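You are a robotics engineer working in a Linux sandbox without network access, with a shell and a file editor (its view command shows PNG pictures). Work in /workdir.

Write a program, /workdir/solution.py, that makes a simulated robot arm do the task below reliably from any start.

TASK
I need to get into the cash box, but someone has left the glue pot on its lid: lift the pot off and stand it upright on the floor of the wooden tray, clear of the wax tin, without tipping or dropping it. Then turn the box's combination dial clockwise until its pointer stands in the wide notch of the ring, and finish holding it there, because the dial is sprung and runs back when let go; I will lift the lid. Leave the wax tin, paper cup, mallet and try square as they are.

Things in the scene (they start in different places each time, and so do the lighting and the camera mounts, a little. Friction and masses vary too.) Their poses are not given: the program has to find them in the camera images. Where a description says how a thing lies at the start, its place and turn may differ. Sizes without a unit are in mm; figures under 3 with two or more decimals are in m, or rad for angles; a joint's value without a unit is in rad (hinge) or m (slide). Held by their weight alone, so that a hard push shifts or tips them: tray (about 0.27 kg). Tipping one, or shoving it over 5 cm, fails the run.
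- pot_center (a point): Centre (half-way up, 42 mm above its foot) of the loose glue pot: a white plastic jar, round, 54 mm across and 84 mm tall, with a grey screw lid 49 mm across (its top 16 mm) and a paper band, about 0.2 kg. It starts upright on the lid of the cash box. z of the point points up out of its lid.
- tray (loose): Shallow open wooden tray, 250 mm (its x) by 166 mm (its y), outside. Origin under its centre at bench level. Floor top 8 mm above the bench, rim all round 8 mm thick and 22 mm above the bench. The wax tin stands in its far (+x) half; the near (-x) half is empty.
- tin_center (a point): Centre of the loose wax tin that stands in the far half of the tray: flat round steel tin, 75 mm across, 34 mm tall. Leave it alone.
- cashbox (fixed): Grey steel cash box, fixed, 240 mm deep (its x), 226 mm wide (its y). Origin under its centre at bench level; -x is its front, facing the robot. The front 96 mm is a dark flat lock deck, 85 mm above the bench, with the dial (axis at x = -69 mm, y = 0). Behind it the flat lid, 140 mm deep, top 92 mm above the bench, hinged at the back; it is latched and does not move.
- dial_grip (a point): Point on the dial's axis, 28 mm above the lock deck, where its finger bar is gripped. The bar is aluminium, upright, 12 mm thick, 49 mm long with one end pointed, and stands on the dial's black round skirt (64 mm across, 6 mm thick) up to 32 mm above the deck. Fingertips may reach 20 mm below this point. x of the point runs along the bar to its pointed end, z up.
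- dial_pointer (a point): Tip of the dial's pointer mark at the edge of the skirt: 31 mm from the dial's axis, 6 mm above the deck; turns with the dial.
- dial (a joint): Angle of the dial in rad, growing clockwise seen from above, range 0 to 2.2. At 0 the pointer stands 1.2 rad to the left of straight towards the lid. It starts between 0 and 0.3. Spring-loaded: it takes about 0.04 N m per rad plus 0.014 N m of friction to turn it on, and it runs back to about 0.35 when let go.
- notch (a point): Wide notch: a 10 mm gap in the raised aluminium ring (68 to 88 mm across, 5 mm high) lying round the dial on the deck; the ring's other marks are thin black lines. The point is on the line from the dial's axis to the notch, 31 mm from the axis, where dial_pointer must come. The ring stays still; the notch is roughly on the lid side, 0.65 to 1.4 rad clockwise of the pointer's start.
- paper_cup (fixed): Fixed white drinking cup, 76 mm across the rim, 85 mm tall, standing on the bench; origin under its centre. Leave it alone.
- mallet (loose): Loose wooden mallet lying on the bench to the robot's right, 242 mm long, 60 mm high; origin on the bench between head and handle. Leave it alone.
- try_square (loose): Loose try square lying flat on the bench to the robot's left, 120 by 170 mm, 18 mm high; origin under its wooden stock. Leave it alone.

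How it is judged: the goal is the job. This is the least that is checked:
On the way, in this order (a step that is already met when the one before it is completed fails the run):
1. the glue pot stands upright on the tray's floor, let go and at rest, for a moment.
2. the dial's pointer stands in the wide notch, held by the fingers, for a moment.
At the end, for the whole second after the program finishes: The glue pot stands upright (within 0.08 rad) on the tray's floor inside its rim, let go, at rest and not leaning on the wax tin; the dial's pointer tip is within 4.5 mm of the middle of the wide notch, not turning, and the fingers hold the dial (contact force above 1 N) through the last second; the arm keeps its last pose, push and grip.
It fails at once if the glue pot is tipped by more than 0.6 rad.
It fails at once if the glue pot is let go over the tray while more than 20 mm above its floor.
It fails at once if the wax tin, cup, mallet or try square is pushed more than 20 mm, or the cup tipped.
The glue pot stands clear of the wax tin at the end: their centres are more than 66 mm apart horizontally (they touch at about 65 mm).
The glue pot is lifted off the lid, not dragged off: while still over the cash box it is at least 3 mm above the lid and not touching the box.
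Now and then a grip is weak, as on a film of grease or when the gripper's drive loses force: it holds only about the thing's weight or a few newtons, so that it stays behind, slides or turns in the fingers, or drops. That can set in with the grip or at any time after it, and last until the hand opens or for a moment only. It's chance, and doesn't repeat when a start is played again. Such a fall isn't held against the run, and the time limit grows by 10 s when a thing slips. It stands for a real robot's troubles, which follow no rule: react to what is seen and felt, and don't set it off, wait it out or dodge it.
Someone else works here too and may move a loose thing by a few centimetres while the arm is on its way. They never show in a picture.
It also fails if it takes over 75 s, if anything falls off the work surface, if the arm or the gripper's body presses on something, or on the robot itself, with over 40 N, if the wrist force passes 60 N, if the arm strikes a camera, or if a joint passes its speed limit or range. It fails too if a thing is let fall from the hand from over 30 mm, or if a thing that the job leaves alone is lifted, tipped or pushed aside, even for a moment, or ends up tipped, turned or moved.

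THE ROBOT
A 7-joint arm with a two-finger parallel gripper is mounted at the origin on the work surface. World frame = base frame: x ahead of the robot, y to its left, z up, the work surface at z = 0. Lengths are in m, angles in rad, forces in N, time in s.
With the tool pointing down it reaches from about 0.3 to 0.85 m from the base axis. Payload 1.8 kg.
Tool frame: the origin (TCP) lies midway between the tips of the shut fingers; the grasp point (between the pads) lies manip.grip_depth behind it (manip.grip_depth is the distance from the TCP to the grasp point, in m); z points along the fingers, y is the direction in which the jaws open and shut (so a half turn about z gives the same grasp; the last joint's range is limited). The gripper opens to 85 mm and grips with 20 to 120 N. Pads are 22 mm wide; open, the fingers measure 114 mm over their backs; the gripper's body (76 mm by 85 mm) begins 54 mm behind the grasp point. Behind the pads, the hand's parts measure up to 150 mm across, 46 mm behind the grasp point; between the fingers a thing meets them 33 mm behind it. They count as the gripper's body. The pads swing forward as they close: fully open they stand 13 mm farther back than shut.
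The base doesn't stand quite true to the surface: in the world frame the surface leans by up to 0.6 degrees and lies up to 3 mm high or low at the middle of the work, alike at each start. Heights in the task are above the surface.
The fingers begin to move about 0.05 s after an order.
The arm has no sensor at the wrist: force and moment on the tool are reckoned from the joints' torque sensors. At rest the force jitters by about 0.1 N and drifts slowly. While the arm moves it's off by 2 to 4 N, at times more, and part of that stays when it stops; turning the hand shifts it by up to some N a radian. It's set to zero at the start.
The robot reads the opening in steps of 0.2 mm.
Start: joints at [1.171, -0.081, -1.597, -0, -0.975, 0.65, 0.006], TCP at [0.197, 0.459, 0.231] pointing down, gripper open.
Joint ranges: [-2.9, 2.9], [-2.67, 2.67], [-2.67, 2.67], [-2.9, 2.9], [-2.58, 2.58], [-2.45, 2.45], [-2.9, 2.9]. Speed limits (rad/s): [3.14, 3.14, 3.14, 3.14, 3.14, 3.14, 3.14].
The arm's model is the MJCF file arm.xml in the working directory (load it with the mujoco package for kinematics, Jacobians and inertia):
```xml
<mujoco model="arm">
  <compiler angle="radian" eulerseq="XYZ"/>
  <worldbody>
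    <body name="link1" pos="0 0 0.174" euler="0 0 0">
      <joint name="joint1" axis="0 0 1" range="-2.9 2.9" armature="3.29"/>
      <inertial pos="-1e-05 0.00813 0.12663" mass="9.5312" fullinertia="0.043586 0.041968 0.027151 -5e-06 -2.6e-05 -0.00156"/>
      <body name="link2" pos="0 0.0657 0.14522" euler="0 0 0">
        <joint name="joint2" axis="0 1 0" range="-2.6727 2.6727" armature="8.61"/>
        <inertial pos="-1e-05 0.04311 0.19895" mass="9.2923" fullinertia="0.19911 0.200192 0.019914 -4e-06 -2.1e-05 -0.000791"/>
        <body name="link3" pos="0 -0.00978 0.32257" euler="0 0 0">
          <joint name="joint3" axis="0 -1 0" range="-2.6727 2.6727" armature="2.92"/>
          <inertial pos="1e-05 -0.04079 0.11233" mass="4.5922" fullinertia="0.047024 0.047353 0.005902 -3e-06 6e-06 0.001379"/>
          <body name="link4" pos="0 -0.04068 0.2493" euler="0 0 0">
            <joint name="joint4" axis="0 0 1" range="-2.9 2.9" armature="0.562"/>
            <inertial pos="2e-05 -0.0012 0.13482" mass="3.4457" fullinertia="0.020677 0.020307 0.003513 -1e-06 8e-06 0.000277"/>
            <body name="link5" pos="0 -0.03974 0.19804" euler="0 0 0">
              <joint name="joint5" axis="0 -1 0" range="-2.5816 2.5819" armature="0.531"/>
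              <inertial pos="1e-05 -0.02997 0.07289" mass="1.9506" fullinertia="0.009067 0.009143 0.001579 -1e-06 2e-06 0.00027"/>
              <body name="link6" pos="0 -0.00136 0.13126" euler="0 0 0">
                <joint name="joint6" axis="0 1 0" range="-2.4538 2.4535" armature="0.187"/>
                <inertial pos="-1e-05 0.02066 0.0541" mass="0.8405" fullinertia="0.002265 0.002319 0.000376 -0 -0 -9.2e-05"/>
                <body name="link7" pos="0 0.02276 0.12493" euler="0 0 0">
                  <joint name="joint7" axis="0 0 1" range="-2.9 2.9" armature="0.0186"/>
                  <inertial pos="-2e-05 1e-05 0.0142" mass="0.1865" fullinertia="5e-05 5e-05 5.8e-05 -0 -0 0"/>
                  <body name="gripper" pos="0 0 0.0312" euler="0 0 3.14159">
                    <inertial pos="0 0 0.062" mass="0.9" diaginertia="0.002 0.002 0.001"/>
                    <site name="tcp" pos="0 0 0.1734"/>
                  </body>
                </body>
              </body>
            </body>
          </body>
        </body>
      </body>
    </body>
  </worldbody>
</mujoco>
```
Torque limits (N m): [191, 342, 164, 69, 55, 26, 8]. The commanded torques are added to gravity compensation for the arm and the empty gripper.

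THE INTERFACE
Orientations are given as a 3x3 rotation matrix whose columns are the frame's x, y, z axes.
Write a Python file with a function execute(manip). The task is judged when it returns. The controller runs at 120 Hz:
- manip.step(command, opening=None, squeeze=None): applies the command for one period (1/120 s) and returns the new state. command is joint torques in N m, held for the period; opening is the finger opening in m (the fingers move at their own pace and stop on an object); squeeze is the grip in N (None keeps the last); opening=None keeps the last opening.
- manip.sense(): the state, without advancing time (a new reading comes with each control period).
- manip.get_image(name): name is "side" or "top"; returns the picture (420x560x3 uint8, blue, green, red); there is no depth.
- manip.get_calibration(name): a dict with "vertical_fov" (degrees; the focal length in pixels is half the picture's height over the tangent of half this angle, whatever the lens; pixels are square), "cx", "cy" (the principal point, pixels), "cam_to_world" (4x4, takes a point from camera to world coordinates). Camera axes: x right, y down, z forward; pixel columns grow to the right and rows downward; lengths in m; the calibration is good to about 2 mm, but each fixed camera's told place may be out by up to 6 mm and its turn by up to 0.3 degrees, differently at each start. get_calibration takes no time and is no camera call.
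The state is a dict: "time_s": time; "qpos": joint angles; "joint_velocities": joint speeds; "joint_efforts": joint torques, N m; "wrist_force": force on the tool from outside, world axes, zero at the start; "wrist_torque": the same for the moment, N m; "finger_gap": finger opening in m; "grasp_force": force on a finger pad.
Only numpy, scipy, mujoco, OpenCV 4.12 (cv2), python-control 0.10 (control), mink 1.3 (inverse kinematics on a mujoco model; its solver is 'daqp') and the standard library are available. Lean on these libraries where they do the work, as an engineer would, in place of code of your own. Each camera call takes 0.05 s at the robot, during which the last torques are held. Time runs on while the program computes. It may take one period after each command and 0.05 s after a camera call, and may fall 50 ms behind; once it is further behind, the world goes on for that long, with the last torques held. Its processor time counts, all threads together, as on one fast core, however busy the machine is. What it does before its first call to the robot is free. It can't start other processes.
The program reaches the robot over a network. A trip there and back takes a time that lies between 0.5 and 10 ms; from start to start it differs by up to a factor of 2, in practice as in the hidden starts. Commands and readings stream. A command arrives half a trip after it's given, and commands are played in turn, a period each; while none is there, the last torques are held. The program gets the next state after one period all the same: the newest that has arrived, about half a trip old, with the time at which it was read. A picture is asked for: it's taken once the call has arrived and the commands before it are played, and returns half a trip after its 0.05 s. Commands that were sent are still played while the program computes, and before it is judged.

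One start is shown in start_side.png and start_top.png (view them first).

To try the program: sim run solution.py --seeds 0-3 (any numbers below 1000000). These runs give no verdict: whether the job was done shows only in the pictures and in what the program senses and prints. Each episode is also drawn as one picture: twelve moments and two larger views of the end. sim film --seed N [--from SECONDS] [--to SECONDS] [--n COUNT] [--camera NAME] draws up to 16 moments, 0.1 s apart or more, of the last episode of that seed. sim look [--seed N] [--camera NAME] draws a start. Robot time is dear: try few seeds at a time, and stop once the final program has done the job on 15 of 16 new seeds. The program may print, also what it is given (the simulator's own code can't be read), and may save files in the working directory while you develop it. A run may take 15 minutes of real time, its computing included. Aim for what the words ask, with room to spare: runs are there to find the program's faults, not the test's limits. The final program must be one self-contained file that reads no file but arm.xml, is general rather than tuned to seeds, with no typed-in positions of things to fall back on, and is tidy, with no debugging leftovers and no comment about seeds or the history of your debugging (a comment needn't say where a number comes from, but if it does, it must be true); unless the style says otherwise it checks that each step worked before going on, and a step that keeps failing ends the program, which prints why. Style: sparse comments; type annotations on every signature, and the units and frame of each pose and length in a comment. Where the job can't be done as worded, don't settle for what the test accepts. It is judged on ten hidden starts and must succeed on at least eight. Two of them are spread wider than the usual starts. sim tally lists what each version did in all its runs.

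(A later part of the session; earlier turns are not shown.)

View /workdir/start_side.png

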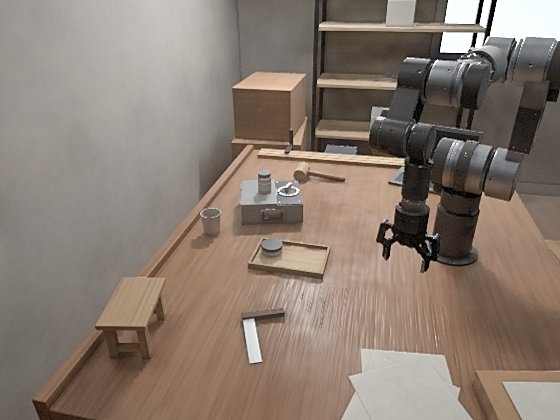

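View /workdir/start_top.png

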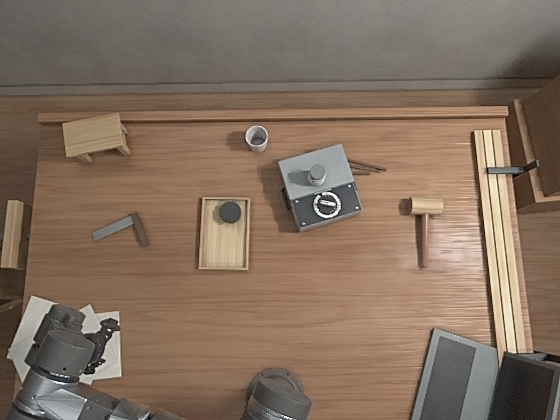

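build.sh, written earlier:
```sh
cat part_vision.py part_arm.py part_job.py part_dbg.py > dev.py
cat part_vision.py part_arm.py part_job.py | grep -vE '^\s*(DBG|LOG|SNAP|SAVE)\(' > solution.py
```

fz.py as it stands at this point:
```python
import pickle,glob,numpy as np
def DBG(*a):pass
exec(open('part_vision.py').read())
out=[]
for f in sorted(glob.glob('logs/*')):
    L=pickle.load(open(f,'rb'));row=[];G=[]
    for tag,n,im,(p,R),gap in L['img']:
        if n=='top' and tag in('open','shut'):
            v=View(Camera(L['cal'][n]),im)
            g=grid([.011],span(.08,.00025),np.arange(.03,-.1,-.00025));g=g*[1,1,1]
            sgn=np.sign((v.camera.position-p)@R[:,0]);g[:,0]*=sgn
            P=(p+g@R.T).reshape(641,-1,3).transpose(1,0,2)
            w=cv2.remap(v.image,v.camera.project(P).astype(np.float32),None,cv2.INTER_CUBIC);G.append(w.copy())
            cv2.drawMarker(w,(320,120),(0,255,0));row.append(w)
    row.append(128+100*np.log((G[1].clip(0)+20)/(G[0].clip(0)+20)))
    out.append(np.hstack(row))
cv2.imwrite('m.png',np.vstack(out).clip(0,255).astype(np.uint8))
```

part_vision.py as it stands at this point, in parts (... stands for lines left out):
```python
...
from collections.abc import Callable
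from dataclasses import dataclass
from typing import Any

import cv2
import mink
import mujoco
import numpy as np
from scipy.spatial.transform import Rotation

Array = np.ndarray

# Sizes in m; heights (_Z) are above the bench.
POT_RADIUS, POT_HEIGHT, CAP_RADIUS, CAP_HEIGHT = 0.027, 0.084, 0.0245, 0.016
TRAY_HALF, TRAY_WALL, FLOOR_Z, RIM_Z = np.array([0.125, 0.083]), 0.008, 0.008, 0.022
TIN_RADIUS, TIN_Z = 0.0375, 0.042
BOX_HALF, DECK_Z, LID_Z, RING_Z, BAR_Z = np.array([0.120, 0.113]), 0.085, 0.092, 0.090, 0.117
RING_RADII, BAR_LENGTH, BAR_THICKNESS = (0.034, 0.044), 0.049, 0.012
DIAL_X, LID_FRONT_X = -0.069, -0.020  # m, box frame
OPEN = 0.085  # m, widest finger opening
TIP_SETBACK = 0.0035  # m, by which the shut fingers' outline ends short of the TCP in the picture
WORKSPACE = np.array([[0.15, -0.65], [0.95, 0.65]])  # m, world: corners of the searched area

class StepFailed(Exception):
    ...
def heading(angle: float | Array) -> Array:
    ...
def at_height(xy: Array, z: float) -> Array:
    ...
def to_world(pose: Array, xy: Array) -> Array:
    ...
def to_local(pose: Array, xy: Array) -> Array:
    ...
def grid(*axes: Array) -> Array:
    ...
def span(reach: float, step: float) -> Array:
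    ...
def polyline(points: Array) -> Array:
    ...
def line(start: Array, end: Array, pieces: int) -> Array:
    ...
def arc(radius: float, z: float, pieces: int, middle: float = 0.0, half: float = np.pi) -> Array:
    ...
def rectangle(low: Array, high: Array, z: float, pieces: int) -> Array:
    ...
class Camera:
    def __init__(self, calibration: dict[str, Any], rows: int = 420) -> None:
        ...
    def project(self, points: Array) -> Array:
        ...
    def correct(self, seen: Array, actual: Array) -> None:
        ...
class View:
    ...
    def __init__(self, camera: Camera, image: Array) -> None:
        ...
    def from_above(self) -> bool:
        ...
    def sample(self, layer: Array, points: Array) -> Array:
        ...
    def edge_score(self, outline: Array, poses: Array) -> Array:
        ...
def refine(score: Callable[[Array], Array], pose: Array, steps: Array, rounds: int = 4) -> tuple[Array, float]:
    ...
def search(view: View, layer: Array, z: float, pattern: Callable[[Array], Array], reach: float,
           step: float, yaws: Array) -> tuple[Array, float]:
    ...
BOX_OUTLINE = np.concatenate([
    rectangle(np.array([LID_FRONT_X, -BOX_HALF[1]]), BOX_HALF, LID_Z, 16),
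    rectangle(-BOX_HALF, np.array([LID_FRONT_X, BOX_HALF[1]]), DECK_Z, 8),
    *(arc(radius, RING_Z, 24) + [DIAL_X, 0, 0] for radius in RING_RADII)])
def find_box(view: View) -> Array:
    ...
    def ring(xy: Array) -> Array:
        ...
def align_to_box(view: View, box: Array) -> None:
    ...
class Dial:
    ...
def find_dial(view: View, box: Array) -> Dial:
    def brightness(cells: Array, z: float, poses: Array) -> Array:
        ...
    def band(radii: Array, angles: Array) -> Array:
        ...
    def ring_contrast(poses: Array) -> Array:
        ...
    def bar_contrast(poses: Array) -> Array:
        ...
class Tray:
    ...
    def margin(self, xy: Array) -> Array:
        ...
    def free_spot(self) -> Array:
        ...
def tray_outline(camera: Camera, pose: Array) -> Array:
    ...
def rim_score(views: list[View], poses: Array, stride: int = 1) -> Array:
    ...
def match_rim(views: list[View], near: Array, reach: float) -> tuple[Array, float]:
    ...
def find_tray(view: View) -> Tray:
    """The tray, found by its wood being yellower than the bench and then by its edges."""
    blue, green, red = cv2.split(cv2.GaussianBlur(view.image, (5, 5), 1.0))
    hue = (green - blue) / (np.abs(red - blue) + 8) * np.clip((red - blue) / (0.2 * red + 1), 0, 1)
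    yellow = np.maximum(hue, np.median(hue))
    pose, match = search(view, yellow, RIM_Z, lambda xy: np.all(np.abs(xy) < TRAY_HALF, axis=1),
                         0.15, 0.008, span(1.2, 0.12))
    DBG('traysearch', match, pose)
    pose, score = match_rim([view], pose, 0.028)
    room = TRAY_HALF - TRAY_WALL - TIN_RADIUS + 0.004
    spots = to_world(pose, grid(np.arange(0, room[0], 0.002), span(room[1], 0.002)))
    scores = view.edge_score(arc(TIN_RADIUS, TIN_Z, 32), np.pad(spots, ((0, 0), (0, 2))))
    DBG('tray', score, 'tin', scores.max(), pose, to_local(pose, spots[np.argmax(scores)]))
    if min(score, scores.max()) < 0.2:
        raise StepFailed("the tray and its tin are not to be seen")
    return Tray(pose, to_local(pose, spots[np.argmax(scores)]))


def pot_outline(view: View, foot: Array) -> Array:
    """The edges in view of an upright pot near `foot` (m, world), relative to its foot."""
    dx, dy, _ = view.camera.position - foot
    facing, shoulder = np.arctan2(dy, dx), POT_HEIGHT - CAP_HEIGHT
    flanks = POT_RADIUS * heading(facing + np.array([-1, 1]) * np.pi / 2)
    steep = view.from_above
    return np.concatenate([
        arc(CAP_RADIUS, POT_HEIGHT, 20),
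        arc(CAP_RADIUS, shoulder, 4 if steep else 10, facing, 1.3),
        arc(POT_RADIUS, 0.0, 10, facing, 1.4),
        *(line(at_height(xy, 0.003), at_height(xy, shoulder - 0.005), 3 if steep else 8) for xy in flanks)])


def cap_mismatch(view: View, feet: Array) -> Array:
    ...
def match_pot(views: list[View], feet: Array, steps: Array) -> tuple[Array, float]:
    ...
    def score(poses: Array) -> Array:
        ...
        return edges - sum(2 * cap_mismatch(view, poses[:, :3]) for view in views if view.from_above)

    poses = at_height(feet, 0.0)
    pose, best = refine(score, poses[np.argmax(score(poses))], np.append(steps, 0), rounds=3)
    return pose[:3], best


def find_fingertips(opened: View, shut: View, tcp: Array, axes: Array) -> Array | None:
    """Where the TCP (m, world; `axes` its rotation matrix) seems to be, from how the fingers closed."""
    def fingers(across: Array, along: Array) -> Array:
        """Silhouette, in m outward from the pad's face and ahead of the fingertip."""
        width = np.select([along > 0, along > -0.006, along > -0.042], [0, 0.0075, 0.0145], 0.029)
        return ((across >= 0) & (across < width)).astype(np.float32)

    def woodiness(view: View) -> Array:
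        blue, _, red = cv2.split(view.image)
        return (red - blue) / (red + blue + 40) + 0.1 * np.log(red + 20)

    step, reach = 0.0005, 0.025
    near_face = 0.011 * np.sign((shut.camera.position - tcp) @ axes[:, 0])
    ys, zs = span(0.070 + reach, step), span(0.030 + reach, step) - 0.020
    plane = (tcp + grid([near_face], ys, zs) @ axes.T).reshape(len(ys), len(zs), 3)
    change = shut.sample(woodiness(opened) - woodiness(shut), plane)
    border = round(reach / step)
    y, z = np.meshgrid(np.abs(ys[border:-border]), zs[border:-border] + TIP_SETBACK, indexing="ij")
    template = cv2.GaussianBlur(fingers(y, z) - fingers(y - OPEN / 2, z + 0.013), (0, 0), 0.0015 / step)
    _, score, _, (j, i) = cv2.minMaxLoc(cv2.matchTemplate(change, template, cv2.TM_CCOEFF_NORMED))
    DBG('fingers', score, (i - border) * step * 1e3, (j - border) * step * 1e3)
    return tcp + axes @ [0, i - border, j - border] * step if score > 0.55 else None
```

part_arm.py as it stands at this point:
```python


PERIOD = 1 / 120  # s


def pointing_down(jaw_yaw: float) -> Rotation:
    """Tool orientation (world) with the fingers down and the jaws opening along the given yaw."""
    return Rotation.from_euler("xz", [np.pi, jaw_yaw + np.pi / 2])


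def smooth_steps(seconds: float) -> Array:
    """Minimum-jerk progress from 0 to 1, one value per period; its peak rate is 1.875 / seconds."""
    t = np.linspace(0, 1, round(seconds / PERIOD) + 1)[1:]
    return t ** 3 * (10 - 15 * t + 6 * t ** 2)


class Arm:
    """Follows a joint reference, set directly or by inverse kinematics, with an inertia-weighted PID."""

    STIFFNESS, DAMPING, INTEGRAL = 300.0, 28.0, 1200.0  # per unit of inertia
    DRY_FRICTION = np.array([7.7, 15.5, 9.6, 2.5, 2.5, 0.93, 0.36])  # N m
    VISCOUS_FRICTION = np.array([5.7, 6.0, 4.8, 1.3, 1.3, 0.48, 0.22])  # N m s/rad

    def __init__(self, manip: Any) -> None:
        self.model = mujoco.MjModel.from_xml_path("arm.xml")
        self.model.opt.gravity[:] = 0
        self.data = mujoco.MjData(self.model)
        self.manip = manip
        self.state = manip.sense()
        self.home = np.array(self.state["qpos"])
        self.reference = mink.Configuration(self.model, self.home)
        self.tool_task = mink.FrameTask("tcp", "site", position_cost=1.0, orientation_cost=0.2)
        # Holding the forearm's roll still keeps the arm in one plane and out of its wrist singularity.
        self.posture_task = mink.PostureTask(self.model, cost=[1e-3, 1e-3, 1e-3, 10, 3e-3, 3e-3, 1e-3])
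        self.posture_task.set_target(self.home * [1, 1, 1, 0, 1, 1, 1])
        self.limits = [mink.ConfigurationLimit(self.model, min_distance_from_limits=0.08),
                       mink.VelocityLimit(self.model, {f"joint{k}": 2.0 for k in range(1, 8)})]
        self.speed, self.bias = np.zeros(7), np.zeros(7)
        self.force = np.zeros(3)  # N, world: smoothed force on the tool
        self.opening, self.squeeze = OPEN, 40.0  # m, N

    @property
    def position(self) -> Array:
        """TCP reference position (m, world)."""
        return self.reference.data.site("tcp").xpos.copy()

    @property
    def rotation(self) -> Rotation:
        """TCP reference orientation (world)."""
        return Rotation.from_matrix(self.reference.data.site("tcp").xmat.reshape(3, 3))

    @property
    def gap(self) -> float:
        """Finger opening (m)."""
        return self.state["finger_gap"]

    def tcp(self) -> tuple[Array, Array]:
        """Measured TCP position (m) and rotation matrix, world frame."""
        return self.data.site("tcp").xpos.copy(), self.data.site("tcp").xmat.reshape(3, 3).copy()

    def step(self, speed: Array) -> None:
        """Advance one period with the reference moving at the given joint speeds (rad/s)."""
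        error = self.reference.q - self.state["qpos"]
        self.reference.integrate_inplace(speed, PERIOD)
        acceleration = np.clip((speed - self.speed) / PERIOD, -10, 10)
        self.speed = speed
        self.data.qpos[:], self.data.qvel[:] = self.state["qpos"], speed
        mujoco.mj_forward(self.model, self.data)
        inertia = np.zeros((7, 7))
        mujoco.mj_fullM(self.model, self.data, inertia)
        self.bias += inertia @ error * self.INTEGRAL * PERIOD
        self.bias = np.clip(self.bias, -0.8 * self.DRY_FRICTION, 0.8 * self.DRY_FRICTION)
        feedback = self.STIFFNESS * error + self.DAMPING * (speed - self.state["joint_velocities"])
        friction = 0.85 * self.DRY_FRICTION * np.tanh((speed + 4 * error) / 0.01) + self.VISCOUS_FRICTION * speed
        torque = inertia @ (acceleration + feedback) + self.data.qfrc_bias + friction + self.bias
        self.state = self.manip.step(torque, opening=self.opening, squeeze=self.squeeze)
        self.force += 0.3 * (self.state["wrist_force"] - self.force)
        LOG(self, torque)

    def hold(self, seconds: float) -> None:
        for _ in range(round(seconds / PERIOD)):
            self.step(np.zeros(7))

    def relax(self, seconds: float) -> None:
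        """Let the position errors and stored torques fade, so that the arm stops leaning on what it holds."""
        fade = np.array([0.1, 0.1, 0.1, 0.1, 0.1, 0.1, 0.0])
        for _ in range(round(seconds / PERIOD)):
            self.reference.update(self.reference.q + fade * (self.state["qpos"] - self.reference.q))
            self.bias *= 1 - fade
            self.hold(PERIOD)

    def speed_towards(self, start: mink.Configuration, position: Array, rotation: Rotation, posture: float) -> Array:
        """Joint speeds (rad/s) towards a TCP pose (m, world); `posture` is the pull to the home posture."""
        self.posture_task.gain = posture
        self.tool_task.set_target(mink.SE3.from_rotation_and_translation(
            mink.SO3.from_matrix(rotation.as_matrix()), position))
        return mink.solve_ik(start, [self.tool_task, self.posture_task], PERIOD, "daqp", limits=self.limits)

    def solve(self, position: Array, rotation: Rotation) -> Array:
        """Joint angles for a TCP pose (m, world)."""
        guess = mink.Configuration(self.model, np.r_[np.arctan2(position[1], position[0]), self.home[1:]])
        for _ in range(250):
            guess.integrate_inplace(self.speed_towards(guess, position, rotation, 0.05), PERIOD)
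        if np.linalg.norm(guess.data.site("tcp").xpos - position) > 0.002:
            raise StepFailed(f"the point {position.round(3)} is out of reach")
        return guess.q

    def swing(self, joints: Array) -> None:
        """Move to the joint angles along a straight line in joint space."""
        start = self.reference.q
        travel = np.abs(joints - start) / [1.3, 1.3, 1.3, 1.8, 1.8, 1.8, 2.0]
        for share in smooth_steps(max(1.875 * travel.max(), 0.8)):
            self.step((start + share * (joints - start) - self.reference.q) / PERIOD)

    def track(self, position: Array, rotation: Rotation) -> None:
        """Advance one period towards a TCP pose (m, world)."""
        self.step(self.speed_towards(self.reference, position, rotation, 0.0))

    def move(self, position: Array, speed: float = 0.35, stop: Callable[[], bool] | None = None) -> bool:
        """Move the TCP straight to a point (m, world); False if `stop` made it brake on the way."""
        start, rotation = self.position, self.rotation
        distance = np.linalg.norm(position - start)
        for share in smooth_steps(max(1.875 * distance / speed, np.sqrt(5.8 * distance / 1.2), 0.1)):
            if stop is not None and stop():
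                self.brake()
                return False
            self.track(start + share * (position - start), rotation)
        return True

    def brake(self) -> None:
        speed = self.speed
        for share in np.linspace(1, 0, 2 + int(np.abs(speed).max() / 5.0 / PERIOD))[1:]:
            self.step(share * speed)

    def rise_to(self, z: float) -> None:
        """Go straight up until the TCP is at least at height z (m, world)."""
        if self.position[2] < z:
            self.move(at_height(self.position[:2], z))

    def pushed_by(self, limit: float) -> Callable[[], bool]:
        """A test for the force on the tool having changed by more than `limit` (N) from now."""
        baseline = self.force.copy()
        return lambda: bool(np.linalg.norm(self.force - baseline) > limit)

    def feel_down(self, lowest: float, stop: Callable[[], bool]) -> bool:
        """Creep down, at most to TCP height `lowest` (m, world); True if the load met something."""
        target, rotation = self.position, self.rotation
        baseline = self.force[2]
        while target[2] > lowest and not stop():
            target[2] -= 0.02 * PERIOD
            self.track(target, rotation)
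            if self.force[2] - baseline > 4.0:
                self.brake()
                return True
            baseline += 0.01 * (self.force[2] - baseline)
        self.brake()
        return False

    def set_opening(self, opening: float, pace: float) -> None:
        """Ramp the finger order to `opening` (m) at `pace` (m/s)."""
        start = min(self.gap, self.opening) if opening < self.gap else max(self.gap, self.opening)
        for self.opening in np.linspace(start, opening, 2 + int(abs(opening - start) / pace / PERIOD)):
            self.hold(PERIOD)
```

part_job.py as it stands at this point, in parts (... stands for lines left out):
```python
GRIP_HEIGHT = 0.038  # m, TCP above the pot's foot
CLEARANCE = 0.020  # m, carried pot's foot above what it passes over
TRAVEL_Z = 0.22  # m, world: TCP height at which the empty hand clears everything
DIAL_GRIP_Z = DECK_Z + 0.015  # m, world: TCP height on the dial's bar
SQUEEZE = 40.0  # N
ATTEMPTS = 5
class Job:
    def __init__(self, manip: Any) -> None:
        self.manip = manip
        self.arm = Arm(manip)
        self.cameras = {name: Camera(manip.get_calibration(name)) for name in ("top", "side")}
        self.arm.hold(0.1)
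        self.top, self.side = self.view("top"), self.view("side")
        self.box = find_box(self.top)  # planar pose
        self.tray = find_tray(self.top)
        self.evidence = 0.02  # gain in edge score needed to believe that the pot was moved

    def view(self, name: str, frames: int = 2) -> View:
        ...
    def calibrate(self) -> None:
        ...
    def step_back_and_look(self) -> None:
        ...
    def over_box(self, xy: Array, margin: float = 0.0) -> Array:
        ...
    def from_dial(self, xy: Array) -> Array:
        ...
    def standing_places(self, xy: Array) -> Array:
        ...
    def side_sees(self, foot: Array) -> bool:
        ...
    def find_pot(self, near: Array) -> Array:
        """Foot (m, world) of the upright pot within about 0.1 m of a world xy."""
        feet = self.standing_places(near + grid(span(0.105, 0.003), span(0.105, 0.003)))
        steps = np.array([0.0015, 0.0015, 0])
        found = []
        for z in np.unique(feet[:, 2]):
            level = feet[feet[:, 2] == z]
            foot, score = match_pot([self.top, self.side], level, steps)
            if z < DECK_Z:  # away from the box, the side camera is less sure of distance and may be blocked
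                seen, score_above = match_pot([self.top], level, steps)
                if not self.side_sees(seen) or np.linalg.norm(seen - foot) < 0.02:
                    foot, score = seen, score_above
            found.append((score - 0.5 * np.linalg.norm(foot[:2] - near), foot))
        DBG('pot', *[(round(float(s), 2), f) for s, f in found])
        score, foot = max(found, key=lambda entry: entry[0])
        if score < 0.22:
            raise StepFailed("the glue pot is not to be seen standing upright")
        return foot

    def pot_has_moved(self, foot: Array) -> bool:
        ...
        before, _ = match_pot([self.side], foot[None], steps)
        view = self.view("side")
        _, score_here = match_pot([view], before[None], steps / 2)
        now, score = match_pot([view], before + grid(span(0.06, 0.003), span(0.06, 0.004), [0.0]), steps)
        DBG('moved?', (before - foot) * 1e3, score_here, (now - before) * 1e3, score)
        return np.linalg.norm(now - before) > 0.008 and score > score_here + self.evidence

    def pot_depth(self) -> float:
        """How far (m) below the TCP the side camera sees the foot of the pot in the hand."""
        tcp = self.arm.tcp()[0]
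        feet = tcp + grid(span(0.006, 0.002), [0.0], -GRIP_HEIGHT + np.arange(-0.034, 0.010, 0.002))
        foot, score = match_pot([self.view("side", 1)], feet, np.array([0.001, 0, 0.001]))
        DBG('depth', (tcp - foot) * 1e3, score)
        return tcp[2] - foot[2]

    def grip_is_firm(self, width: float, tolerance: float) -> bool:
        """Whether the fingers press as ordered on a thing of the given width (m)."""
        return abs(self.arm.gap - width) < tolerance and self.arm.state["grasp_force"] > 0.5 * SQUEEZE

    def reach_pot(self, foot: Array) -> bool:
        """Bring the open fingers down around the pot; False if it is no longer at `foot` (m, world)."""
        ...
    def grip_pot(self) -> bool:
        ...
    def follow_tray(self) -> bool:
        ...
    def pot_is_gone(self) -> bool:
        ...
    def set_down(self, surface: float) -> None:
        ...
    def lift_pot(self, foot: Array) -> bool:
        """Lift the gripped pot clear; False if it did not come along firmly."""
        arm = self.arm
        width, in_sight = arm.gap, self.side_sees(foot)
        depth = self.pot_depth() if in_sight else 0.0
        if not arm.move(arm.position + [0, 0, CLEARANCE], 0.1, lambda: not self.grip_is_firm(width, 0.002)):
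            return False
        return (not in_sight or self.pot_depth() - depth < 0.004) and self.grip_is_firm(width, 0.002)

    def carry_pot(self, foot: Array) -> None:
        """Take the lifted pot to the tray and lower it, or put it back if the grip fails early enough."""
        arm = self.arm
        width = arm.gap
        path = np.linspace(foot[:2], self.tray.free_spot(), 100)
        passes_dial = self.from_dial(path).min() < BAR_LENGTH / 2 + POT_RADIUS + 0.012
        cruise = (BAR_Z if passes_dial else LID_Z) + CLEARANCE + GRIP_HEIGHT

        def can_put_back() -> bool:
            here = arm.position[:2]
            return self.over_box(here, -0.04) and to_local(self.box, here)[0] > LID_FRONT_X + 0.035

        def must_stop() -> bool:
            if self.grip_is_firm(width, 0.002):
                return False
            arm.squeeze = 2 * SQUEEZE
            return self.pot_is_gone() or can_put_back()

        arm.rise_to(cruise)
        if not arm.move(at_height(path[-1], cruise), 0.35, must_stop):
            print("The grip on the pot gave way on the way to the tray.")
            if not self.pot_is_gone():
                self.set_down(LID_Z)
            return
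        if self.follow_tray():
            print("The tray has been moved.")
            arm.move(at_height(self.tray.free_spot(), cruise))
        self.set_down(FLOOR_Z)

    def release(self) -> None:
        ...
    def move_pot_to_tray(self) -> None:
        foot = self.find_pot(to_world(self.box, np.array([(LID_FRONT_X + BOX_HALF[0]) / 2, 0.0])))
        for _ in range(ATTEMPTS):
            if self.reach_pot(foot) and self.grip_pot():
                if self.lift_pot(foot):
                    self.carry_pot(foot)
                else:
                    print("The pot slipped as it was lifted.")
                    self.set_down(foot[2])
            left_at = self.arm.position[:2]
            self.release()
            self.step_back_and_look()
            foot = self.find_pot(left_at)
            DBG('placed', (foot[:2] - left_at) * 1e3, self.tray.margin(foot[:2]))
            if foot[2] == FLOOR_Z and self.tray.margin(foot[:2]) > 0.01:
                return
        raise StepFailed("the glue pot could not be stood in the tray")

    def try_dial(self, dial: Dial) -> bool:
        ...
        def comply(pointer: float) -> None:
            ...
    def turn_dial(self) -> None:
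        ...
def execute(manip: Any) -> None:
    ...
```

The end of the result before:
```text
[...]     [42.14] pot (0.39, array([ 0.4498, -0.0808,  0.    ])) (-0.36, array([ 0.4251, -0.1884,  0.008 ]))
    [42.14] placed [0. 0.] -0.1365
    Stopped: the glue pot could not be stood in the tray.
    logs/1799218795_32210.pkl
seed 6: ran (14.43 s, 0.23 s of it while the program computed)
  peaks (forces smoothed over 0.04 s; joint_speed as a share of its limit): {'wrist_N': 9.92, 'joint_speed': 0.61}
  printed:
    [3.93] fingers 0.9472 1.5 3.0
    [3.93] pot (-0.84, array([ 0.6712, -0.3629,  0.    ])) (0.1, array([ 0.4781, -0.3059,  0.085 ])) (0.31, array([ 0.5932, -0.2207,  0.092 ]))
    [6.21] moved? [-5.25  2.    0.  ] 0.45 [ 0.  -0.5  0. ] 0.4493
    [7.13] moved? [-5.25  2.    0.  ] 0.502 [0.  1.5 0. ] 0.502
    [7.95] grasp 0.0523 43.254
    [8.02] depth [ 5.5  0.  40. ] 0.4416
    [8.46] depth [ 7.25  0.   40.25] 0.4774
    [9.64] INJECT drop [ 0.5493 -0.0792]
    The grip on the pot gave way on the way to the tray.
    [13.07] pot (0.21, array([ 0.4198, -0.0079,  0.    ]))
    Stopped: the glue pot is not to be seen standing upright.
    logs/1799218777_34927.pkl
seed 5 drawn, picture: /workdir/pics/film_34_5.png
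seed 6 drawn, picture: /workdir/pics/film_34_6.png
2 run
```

```bash
cd /workdir; python - <<'E'
import pickle,glob,cv2,numpy as np
o=[]
for f in sorted(glob.glob('logs/*')):
    I=[i for i in pickle.load(open(f,'rb'))['img'] if i[0]>11][:2]
    o.append(np.hstack([cv2.resize(I[0][2][140:320,170:400],None,fx=4,fy=4,interpolation=2),cv2.resize((255*(I[1][2][140:320,170:400]/255)**.7).astype(np.uint8),None,fx=4,fy=4,interpolation=2)]))
cv2.imwrite('m.png',np.vstack(o))
E
sim film --seed 6 --from 9.5 --to 11 --n 16 --camera side
```

View /workdir/m.png

```text
picture: /workdir/pics/part_0_6.png
```

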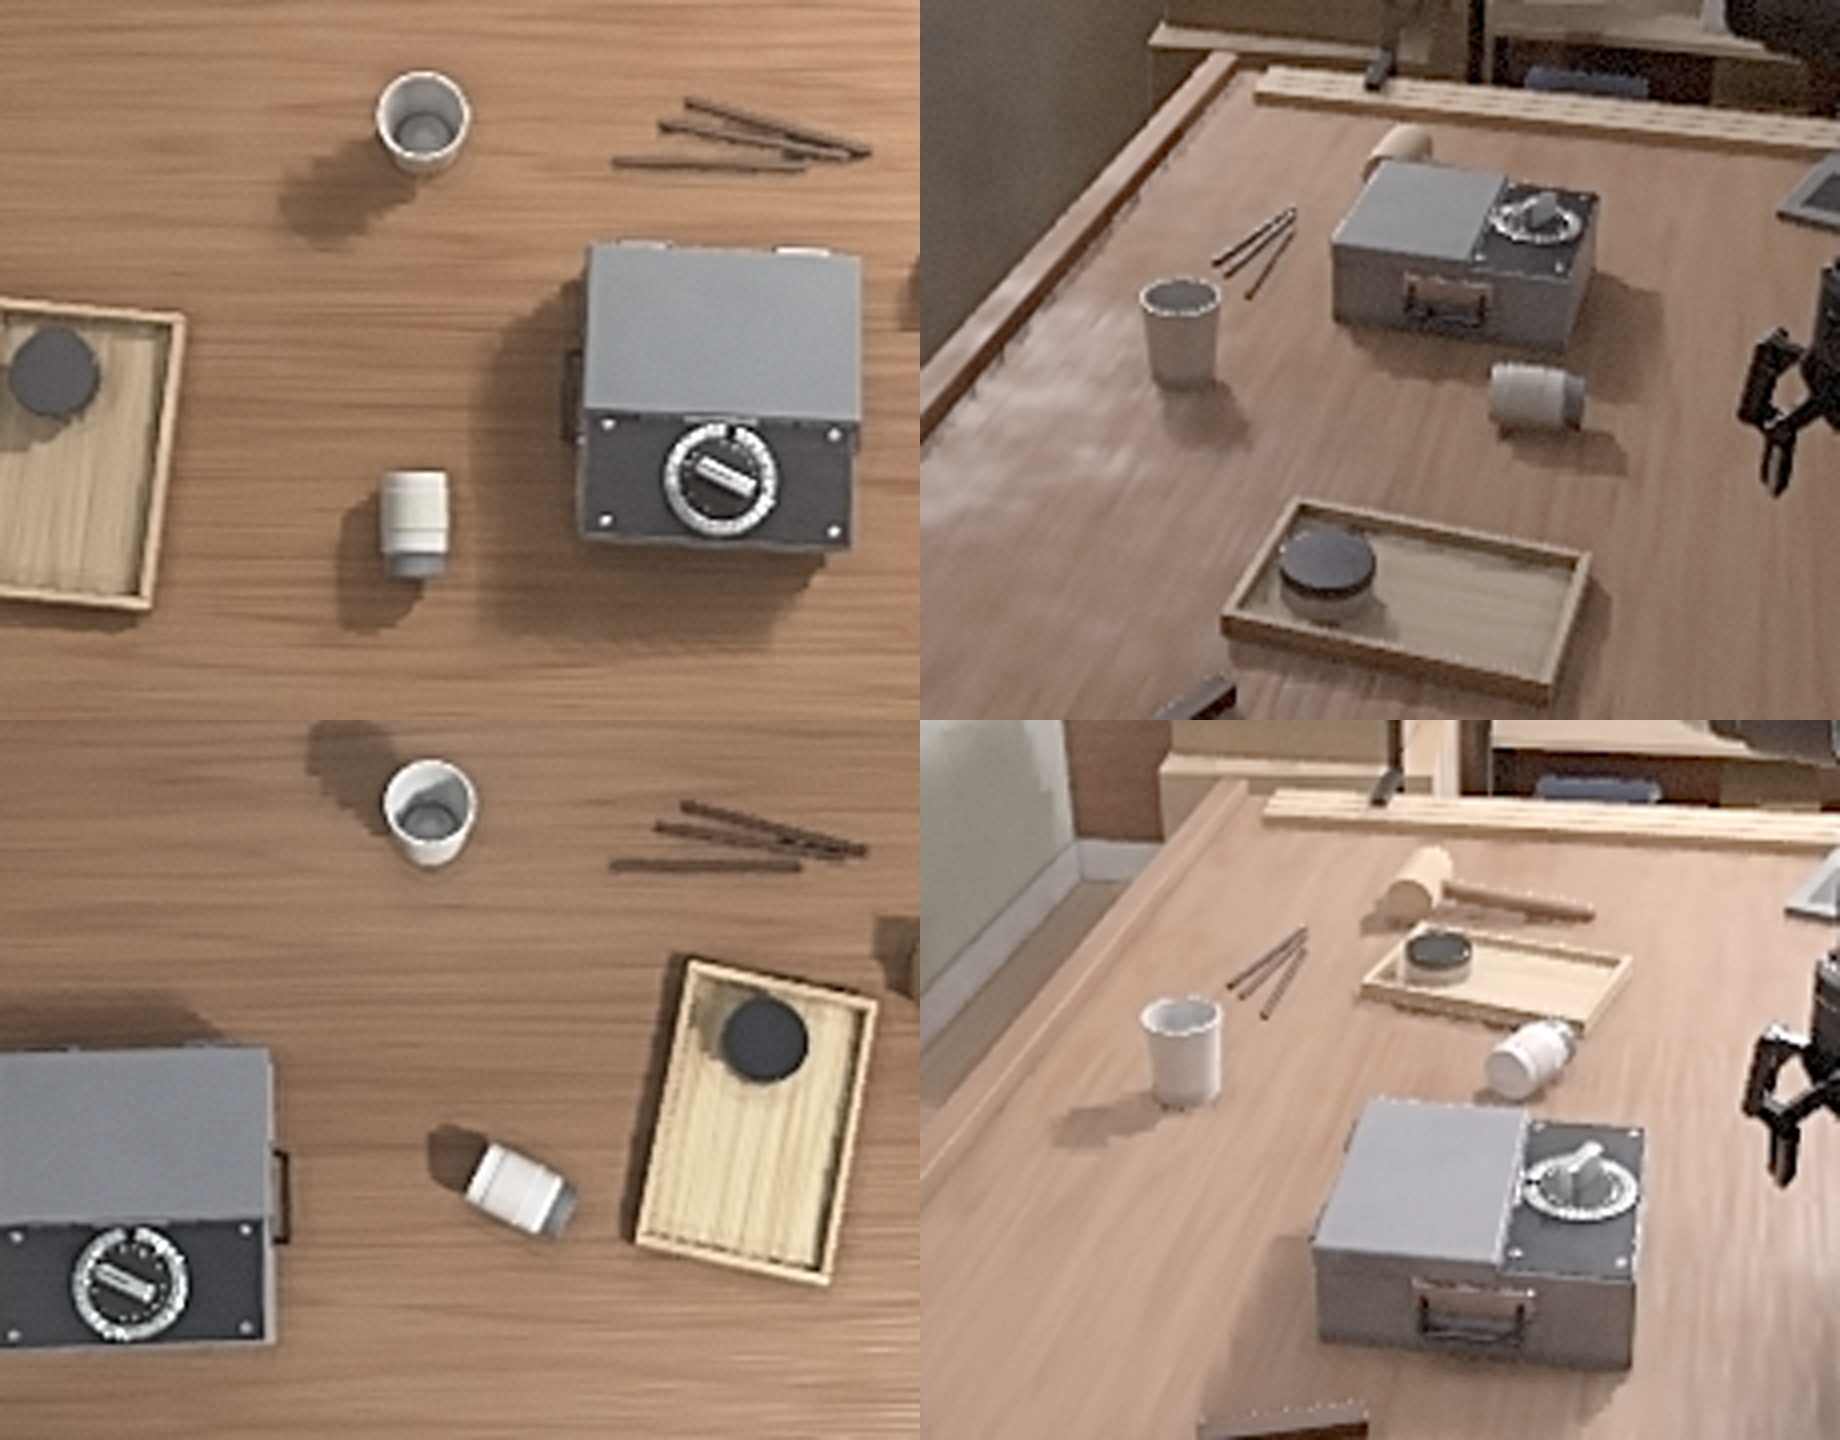

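```bash
cd /workdir; mkdir -p drops; mv logs/* drops/; cat > an5.py <<'E'
import dev
from dev import *
import glob
dev.DBG=lambda *a:None
np.set_printoptions(precision=2)
st=np.array([.0015,.0015,0])
for f in sorted(glob.glob('old/*'))[2:]+sorted(glob.glob('drops/*')):
    L=pickle.load(open(f,'rb'));r=L['rows'];I=L['img']
    def V(i):
        c=Camera(L['cal'][i[1]]);c.matrix=[j for j in I if j[1]==i[1]][-1][5];return View(c,i[2])
    k=np.argmin(np.where(r[:,35]>.04,r[:,42],1));p=r[k,40:43]*[1,1,0]+[0,0,FLOOR_Z];t=r[k,0]
    if 'drops' in f: t=11;p=np.array([.45,-.05,0])
    J=Job.__new__(Job);J.top,J.side=[V(i) for i in I if i[0]>t][:2];J.box=find_box(J.top);J.tray=find_tray(J.top);J.cameras={'side':J.side.camera}
    a,s=match_pot([J.top],p+grid(span(.07,.003),span(.07,.003),[0.]),st)
    cap=refine(lambda q:J.top.edge_score(arc(CAP_RADIUS,POT_HEIGHT,20),q),np.r_[a,0],np.array([.001,.001,0,0]),2)[1]
    b,s2=match_pot([J.side],a+grid(span(.006,.002),[0.],span(.006,.002)),np.array([.001,0,.001]))
    lid=np.median(J.top.sample(J.top.grey,at_height(to_world(J.box,grid(np.arange(0,.11,.01),span(.1,.01))),LID_Z)[None]))
    c=J.top.sample(J.top.grey,(a+at_height(grid(span(.01,.005),span(.01,.005)),POT_HEIGHT))[None]).mean()
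    # cup
    xy=grid(np.arange(.3,.9,.003),span(.45,.003));o=np.concatenate([arc(.037,.085,16),arc(.033,.085,8)])
    sc=np.concatenate([J.top.edge_score(o,np.pad(x,((0,0),(0,2)))) for x in np.array_split(xy,4)])
    sc[(np.linalg.norm(to_local(J.tray.pose,xy)-J.tray.tin,axis=1)<.05)|J.over_box(xy)]=-1
    cup=xy[sc.argmax()];s3=sc[np.linalg.norm(xy-cup,axis=1)>.03].max()
    pot0=r[np.argmax(r[:,36]>20),40:42];path=np.linspace(pot0,J.tray.free_spot(),200);low=path[~J.over_box(path,.05)]
    print(f[-9:],'top %.2f cap %.2f side %.2f'%(s,cap,s2),J.side_sees(a),'bright %.2f'%(c/lid),'| cup',cup,'%.2f vs %.2f'%(sc.max(),s3),'dist %.3f lowlen %.3f'%(np.linalg.norm(low-cup,axis=1).min(),np.linalg.norm(low[0]-low[-1])))
E
python an5.py
```

```text
31217.pkl top 0.40 cap 0.54 side 0.39 True bright 1.03 | cup [ 0.75 -0.01] 0.61 vs 0.31 dist 0.202 lowlen 0.144
32962.pkl top 0.41 cap 0.54 side 0.68 True bright 0.79 | cup [0.74 0.04] 0.60 vs 0.45 dist 0.180 lowlen 0.210
33664.pkl top 0.46 cap 0.57 side 0.52 True bright 1.03 | cup [0.81 0.  ] 0.60 vs 0.38 dist 0.235 lowlen 0.129
32210.pkl top 0.42 cap 0.59 side 0.58 True bright 1.11 | cup [ 0.79 -0.01] 0.60 vs 0.40 dist 0.290 lowlen 0.348
31323.pkl top 0.49 cap 0.57 side 0.58 True bright 0.78 | cup [ 0.78 -0.06] 0.60 vs 0.33 dist 0.156 lowlen 0.228
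32361.pkl top 0.50 cap 0.57 side 0.63 True bright 0.79 | cup [0.8  0.01] 0.57 vs 0.34 dist 0.200 lowlen 0.152
30893.pkl top 0.50 cap 0.60 side 0.61 True bright 0.91 | cup [ 0.79 -0.03] 0.61 vs 0.35 dist 0.186 lowlen 0.157
34927.pkl top 0.49 cap 0.49 side 0.49 True bright 0.80 | cup [ 0.76 -0.  ] 0.61 vs 0.29 dist 0.226 lowlen 0.400
32254.pkl top 0.43 cap 0.57 side 0.45 True bright 1.05 | cup [0.79 0.06] 0.62 vs 0.38 dist 0.235 lowlen 0.147
34411.pkl top 0.48 cap 0.54 side 0.63 True bright 0.95 | cup [ 0.73 -0.  ] 0.62 vs 0.34 dist 0.180 lowlen 0.141
34900.pkl top 0.45 cap 0.52 side 0.62 True bright 0.88 | cup [0.77 0.07] 0.61 vs 0.45 dist 0.167 lowlen 0.181
31915.pkl top 0.56 cap 0.56 side 0.59 True bright 0.74 | cup [0.72 0.03] 0.61 vs 0.38 dist 0.301 lowlen 0.202
33174.pkl top 0.47 cap 0.57 side 0.41 True bright 0.91 | cup [0.79 0.03] 0.63 vs 0.41 dist 0.302 lowlen 0.269
34647.pkl top 0.46 cap 0.58 side 0.50 True bright 0.92 | cup [ 0.8  -0.01] 0.58 vs 0.34 dist 0.213 lowlen 0.151
34927.pkl top 0.24 cap 0.36 side 0.20 True bright 1.33 | cup [ 0.76 -0.  ] 0.61 vs 0.42 dist 0.223 lowlen 0.402
32210.pkl top 0.38 cap 0.43 side 0.16 True bright 1.72 | cup [ 0.78 -0.01] 0.60 vs 0.41 dist 0.289 lowlen 0.348
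```

```bash
cd /workdir; python - <<'E'
def rep(s,a,b):
    assert a in s,a
    return s.replace(a,b)
s=open('part_vision.py').read()
s=rep(s,'from scipy.spatial.transform','from scipy.interpolate import CubicSpline\nfrom scipy.spatial.distance import cdist\nfrom scipy.spatial.transform')
s=rep(s,'TIN_RADIUS, TIN_Z = 0.0375, 0.042\n','TIN_RADIUS, TIN_Z, CUP_RADIUS, CUP_Z = 0.0375, 0.042, 0.038, 0.085\n')
s=rep(s,'''    pose, score = match_rim([view], pose, 0.028)''','''    pose, score = match_rim([view], pose, 0.028)''')
s=rep(s,"    pose, match = search(view, yellow","    pose, _ = search(view, yellow").replace("    DBG('traysearch', match, pose)\n","")
s=rep(s,'''def pot_outline(''','''def find_cup(view: View, spots: Array) -> Array:
    """Those of the world points xy (m) over which the cup's rim is seen."""
    rim = np.concatenate([arc(CUP_RADIUS - 0.001, CUP_Z, 16), arc(CUP_RADIUS - 0.005, CUP_Z, 8)])
    return spots[view.edge_score(rim, np.pad(spots, ((0, 0), (0, 2)))) > 0.48]


def pot_outline(''')
open('part_vision.py','w').write(s)
s=open('part_arm.py').read()
a=s.index('    def move(');b=s.index('    def brake')
s=s[:a]+'''    def follow(self, points: Array, speed: float, stop: Callable[[], bool] | None = None) -> bool:
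        """Take the TCP through evenly spaced points (m, world); False if `stop` made it brake on the way."""
        rotation = self.rotation
        length = np.linalg.norm(np.diff(points, axis=0), axis=1).sum()
        shares = smooth_steps(max(1.875 * length / speed, np.sqrt(5.8 * length / self.ACCELERATION), 0.1))
        for position in CubicSpline(np.linspace(0, 1, len(points)), points)(shares):
            if stop is not None and stop():
                self.brake()
                return False
            self.track(position, rotation)
        return True

    def move(self, position: Array, speed: float = 0.35, stop: Callable[[], bool] | None = None) -> bool:
        """Move the TCP straight to a point (m, world) at up to `speed` (m/s)."""
        return self.follow(np.array([self.position, position]), speed, stop)

'''+s[b:]
s=rep(s,'''    DRY_FRICTION =''','''    ACCELERATION = 1.2  # m/s^2, of the TCP
    DRY_FRICTION =''')
s=rep(s,'''        if self.position[2] < z:''','''        if self.position[2] < z - 0.001:''')
s=rep(s,'''stop: Callable[[], bool]) -> bool:
        """Creep down, at most to TCP height `lowest` (m, world); True if the load met something."""''','''stop: Callable[[], bool]) -> None:
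        """Creep down until the load meets something, at most to TCP height `lowest` (m, world)."""''')
s=rep(s,'''        while target[2] > lowest and not stop():
            target[2] -= 0.02 * PERIOD
            self.track(target, rotation)
            if self.force[2] - baseline > 4.0:
                self.brake()
                return True
            baseline += 0.01 * (self.force[2] - baseline)
        self.brake()
        return False
''','''        while target[2] > lowest and self.force[2] - baseline < 4.0 and not stop():
            target[2] -= 0.02 * PERIOD
            self.track(target, rotation)
            baseline += 0.01 * (self.force[2] - baseline)
        self.brake()
''')
open('part_arm.py','w').write(s)
s=open('part_job.py').read()
s=rep(s,'''        if score < 0.22:
            raise StepFailed("the glue pot is not to be seen standing upright")
        return foot
''','''        if score < 0.2 or self.looks_toppled(foot):
            raise StepFailed("the glue pot is not to be seen standing upright")
        return foot

    def looks_toppled(self, foot: Array) -> bool:
        """Whether there is white jar where the grey cap should be, and no upright outline from the side."""
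        cap = foot + at_height(grid(span(0.01, 0.005), span(0.01, 0.005)), POT_HEIGHT)
        lid = at_height(to_world(self.box, grid(np.arange(0, 0.11, 0.01), span(0.1, 0.01))), LID_Z)
        cap_grey, lid_grey = (np.median(self.top.sample(self.top.grey, points[None])) for points in (cap, lid))
        _, profile = match_pot([self.side], foot + grid(span(0.006, 0.002), [0.0], span(0.006, 0.002)),
                               np.array([0.001, 0, 0.001]))
        DBG('upright?', cap_grey / lid_grey, profile)
        return cap_grey > 1.25 * lid_grey and profile < 0.28
''')
a=s.index('    def carry_pot(');b=s.index('        def can_put_back')
s=s[:a]+'''    def plan_carry(self, start: Array) -> Array:
        """TCP points (m, world) from a world xy to the tray, keeping the pot low wherever box and cup allow."""
        path = np.linspace(start, self.tray.free_spot(), 40)
        around = grid(*(np.arange(low - 0.1, high + 0.1, 0.003) for low, high in zip(path.min(0), path.max(0))))
        cup = find_cup(self.top, around)
        near_cup = np.any(cdist(path, cup) < CUP_RADIUS + POT_RADIUS + 0.02, axis=1)
        obstructed = path[self.over_box(path, POT_RADIUS + 0.01) | near_cup]
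        passes_dial = self.from_dial(path).min() < BAR_LENGTH / 2 + POT_RADIUS + 0.012
        high, low = (BAR_Z if passes_dial else LID_Z) + CLEARANCE, TIN_Z + 0.012
        ramp = cdist(path, obstructed).min(axis=1, initial=0.12) / 0.12
        DBG('plan', cup[:1], near_cup.sum(), passes_dial, ramp[-1])
        return np.column_stack([path, GRIP_HEIGHT + low + (high - low) * (1 + np.cos(np.pi * ramp)) / 2])

    def carry_pot(self, path: Array) -> None:
        """Take the lifted pot along TCP points (m, world) and lower it, or put it back if the grip fails early."""
        arm = self.arm
        width = arm.gap

'''+s[b:]
s=rep(s,'''        arm.rise_to(cruise)
        if not arm.move(at_height(path[-1], cruise), 0.35, must_stop):''','''        arm.rise_to(path[0, 2])
        if not arm.follow(path, 0.3, must_stop):''')
s=rep(s,"arm.move(at_height(self.tray.free_spot(), cruise))","arm.move(at_height(self.tray.free_spot(), path[-1, 2]))")
s=rep(s,'''            if self.reach_pot(foot) and self.grip_pot():
                if self.lift_pot(foot):
                    self.carry_pot(foot)''','''            path = self.plan_carry(foot[:2])
            if self.reach_pot(foot) and self.grip_pot():
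                if self.lift_pot(foot):
                    self.carry_pot(path)''')
open('part_job.py','w').write(s)
E
sh build.sh; cp dev.py inj.py; cat >> inj.py <<'E'

_mp = Job.move_pot_to_tray
def mp(self):
    foot = self.find_pot(to_world(self.box, np.array([.05, 0])))
    arm = self.arm
    self.reach_pot(foot); self.grip_pot(); self.lift_pot(foot)
    if self.box[1] < 0:
        DBG('INJECT move pot on lid, keep stale pictures')
        arm.move(arm.position + [0.008, -0.028, 0]); self.set_down(LID_Z); self.release(); arm.rise_to(TRAVEL_Z)
        _mp(self)
    else:
        DBG('INJECT leave pot on bench')
        p = self.plan_carry(foot[:2]); arm.follow(p[:24], .3); self.set_down(0.0); at = arm.position[:2]; self.release(); self.step_back_and_look()
        fp = self.find_pot; first = [1]
        self.find_pot = lambda near: fp(at if first and first.pop() else near)
        _mp(self)
Job.move_pot_to_tray = mp
_gf = Job.grip_is_firm; _c = [0]
def gf(self, w, tol):
    if tol == 0.0008 and not _c[0] and self.box[1] < 0:
        _c[0] = 1; DBG('INJECT dial not firm'); return False
    return _gf(self, w, tol)
Job.grip_is_firm = gf
E
sim run inj.py --seeds 5-6 | grep -vE "traysearch|box 0|tray 0|align"
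```

```text
seed 5: ran (37.29 s, 0.45 s of it while the program computed)
  peaks (forces smoothed over 0.04 s; joint_speed as a share of its limit): {'wrist_N': 19.83, 'joint_speed': 0.63}
  printed:
    [2.60] fingers 0.9257 2.0 -4.5
    [2.60] pot (-0.8, array([0.595 , 0.2174, 0.    ])) (0.01, array([0.4034, 0.3108, 0.085 ])) (0.46, array([0.5147, 0.2808, 0.092 ]))
    [2.60] upright? 0.9506 0.4442
    [5.20] moved? [ 0.75 -4.    0.  ] 0.4378 [0.  0.5 0. ] 0.4376
    [6.12] moved? [ 0.75 -4.    0.  ] 0.4502 [3.375 4.    0.   ] 0.4589
    [6.93] grasp 0.0525 42.0843
    [7.01] depth [-6.75  0.   39.5 ] 0.4379
    [7.45] depth [-1.75  0.   37.75] 0.3904
    [7.45] INJECT leave pot on bench
    [7.45] plan [[0.3748 0.2421]] 0 False 1.0
    [11.32] touch 4.6103 [ 0.4895 -0.047   0.0426]
    [14.87] pot (0.59, array([ 0.492 , -0.0438,  0.    ]))
    [14.87] upright? 1.0356 0.4803
    [14.87] plan [[ 0.5668 -0.2859]] 0 False 1.0
    [18.95] moved? [ 3.375 -7.     0.   ] 0.4911 [-0.75 -4.    0.  ] 0.4902
    [19.87] moved? [ 3.375 -7.     0.   ] 0.4951 [ 2.25 -7.5   0.  ] 0.4957
    [20.68] grasp 0.0525 42.3526
    [20.76] depth [-2.    0.   31.75] 0.3526
    [21.20] depth [-8.75  0.   28.25] 0.3971
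    [23.20] follow 0.4551 0.4535 [ 0.0008 -0.0015  0.015 ]
    [25.04] touch 2.428 [ 0.4721 -0.2754  0.0484]
    [29.19] pot (-0.65, array([ 0.4478, -0.3798,  0.    ])) (0.41, array([ 0.4725, -0.2755,  0.008 ]))
    [29.19] upright? 1.1092 0.5613
    [29.19] placed [0.75  0.375] 0.0443
    [29.19] dial 0.7466 0.6809 notch 0.02 ptr 1.09 turn 1.07 [-0.875  2.25 ]
    [32.98] bar 0.011 39.9637 [-0. -0.] [-2.5671  1.7867  5.3306]
    [35.99] turned 0.0015 0.011 39.4151 [ 1.7505 -1.7938] 0.1015 [ 3.4026 -4.1858 -0.6313]
    The pot stands in the tray and the dial is held at the notch.
    logs/1799218962_32210.pkl
seed 6: ran (53.87 s, 0.53 s of it while the program computed)
  peaks (forces smoothed over 0.04 s; joint_speed as a share of its limit): {'wrist_N': 21.73, 'joint_speed': 0.63}
  printed:
    [3.93] fingers 0.9472 1.5 3.0
    [3.93] pot (-0.84, array([ 0.6712, -0.3629,  0.    ])) (0.1, array([ 0.4781, -0.3059,  0.085 ])) (0.31, array([ 0.5932, -0.2207,  0.092 ]))
    [3.93] upright? 0.9592 0.4674
    [6.19] moved? [-5.25  2.    0.  ] 0.4504 [ 0. -1.  0.] 0.4494
    [7.12] moved? [-5.25  2.    0.  ] 0.501 [0.  1.5 0. ] 0.501
    [7.93] grasp 0.0523 43.1694
    [8.00] depth [ 5.25  0.   39.75] 0.4364
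    [8.44] depth [ 5.25  0.   39.25] 0.4826
    [8.44] INJECT move pot on lid, keep stale pictures
    [9.89] touch 1.432 [ 0.6012 -0.2486  0.1314]
    [11.09] pot (-0.84, array([ 0.6712, -0.3629,  0.    ])) (0.1, array([ 0.4781, -0.3059,  0.085 ])) (0.31, array([ 0.5932, -0.2207,  0.092 ]))
    [11.09] upright? 0.9592 0.4674
    [11.09] plan [[ 0.4442 -0.2547]] 0 False 1.0
    [12.71] moved? [-5.25  2.    0.  ] 0.3825 [  7.5 -31.5   0. ] 0.4716
    The pot is no longer where it was seen.
    [15.77] pot (-0.8, array([ 0.6949, -0.2331,  0.    ])) (-0.08, array([ 0.4867, -0.1596,  0.085 ])) (0.35, array([ 0.6   , -0.2481,  0.092 ]))
    [15.77] upright? 0.9798 0.4913
    [15.77] placed [  6.75  -27.375] -0.4796
    [15.77] plan [[ 0.4442 -0.2551]] 0 False 1.0
    [18.88] moved? [-2.25 -2.5   0.  ] 0.4738 [ 0.  -0.5  0. ] 0.4735
    [19.80] moved? [-2.25 -2.5   0.  ] 0.4253 [-5.625  7.5    0.   ] 0.449
    [20.62] grasp 0.0523 43.7369
    [20.69] depth [ 3.75  0.   38.75] 0.4852
    [21.13] depth [ 4.    0.   39.25] 0.4172
    [24.93] follow 0.5311 0.5591 [0.0008 0.011  0.    ]
    [26.93] touch -1.2282 [0.4334 0.2943 0.0448]
    [30.52] pot (-0.9, array([0.4182, 0.4018, 0.    ])) (0.51, array([0.4302, 0.2965, 0.008 ]))
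    [30.52] upright? 0.797 0.5333
    [30.52] placed [-3.     1.875] 0.0394
    [30.52] dial 0.7035 0.6453 notch -0.17 ptr 1.17 turn 1.34 [ 0.125 -1.125]
    [35.83] bar 0.011 40.0485 [ 0. -0.] [0.     0.1618 4.1606]
    [38.84] turned 0.0027 0.011 39.0101 [ 0. -0.] 0.1027 [-0.0746 -0.097  -6.421 ]
    [38.84] INJECT dial not firm
    The dial is not held firmly at the notch.
    [44.33] dial 0.7029 0.6724 notch -0.17 ptr 1.1775 turn 1.3475 [ 0.125 -1.125]
    [49.55] bar 0.011 40.1844 [ 0. -0.] [0.6948 0.525  4.6235]
    [52.57] turned 0.0025 0.011 39.1409 [ 0. -0.] 0.1023 [ 1.9385  2.3905 -6.0763]
    The pot stands in the tray and the dial is held at the notch.
    logs/1799218976_34927.pkl
seed 5 drawn, picture: /workdir/pics/film_36_5.png
seed 6 drawn, picture: /workdir/pics/film_36_6.png
2 run
```

```bash
cd /workdir; python - <<'E'
def rep(s,a,b):
    assert a in s,a
    return s.replace(a,b)
s=open('part_vision.py').read()
s=rep(s,'''def find_fingertips(''','''def pot_sag(before: View, tcp_before: Array, after: View, tcp_after: Array) -> float:
    """How far (m) the pot slid down in the hand between two side views; TCP positions in m, world."""
    step, up, down = 0.0005, 0.005, 0.026

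    def strip(view: View, tcp: Array, low: float, high: float) -> Array:
        xs, zs = span(0.014, 0.002), np.arange(round(low / step), round(high / step)) * step
        return view.sample(view.grey, (tcp + grid(xs, [0.0], zs)).reshape(len(xs), len(zs), 3))

    markings = strip(before, tcp_before, -0.025, 0.048)
    match = cv2.matchTemplate(strip(after, tcp_after, -0.025 - down, 0.048 + up), markings, cv2.TM_CCOEFF_NORMED)
    DBG('sag', (down - np.argmax(match) * step) * 1e3, match.max())
    return down - np.argmax(match) * step


def find_fingertips(''')
s=rep(s,'''"""Those of the world points xy (m) over which the cup's rim is seen."""''','''"""Those of the world points xy (m) over which the cup's rim, or a ring much like it, is seen."""''')
open('part_vision.py','w').write(s)
s=open('part_job.py').read()
a=s.index('    def pot_depth');b=s.index('    def grip_is_firm');s=s[:a]+s[b:]
a=s.index('        width, in_sight =');b=s.index('    def plan_carry')
s=s[:a]+'''        width, before, tcp_before = arm.gap, self.view("side", 1), arm.tcp()[0]
        if not arm.move(arm.position + [0, 0, CLEARANCE], 0.1, lambda: not self.grip_is_firm(width, 0.002)):
            return False
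        if self.side_sees(foot) and pot_sag(before, tcp_before, self.view("side", 1), arm.tcp()[0]) > 0.004:
            return False
        return self.grip_is_firm(width, 0.002)

'''+s[b:]
s=rep(s,"self.evidence = 0.02","self.evidence = 0.03")
open('part_job.py','w').write(s)
E
sh build.sh; cat > an6.py <<'E'
import dev
from dev import *
import glob
dev.DBG=lambda *a:print('%.1f(%.2f)'%a[1:],end=' ')
for f in sorted(glob.glob('old/*'))[10:]+sorted(glob.glob('drops/*'))+sorted(glob.glob('logs/*')):
    L=pickle.load(open(f,'rb'));I=[i for i in L['img'] if i[1]=='side' and .05<i[4]<.055]
    def V(i):
        c=Camera(L['cal'][i[1]]);c.matrix=i[5];return View(c,i[2])
    for a,b in zip(I,I[1:]):
        if b[0]-a[0]<.6:
            print(f[-9:],end=' ');pot_sag(V(a),a[3][0],V(b),b[3][0]);pot_sag(V(a),a[3][0],V(b),b[3][0]+[0,0,.008]);pot_sag(V(a),a[3][0],V(a),b[3][0]);print()
E
python an6.py
```

```text
32254.pkl -0.0(0.92) 8.0(0.92) 15.0(0.99) 
34411.pkl -1.5(0.98) 6.5(0.98) 16.5(1.00) 
34900.pkl -2.5(0.99) 5.5(0.99) 14.5(1.00) 
31915.pkl -2.5(0.97) 5.5(0.97) 15.0(1.00) 
33174.pkl -0.0(0.94) 8.0(0.94) 15.0(1.00) 
34647.pkl -1.5(0.91) 6.5(0.91) 15.0(1.00) 
34927.pkl -2.5(0.92) 5.5(0.92) 14.5(0.99) 
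32210.pkl -2.5(0.92) 5.5(0.92) 15.0(1.00) 
32210.pkl -2.5(0.92) 5.5(0.92) 15.0(1.00) 
32210.pkl -2.0(0.94) 6.0(0.94) 15.5(0.99) 
34927.pkl -2.5(0.94) 5.5(0.94) 14.5(0.99) 
34927.pkl -2.5(0.90) 5.5(0.90) 14.5(0.99)
```

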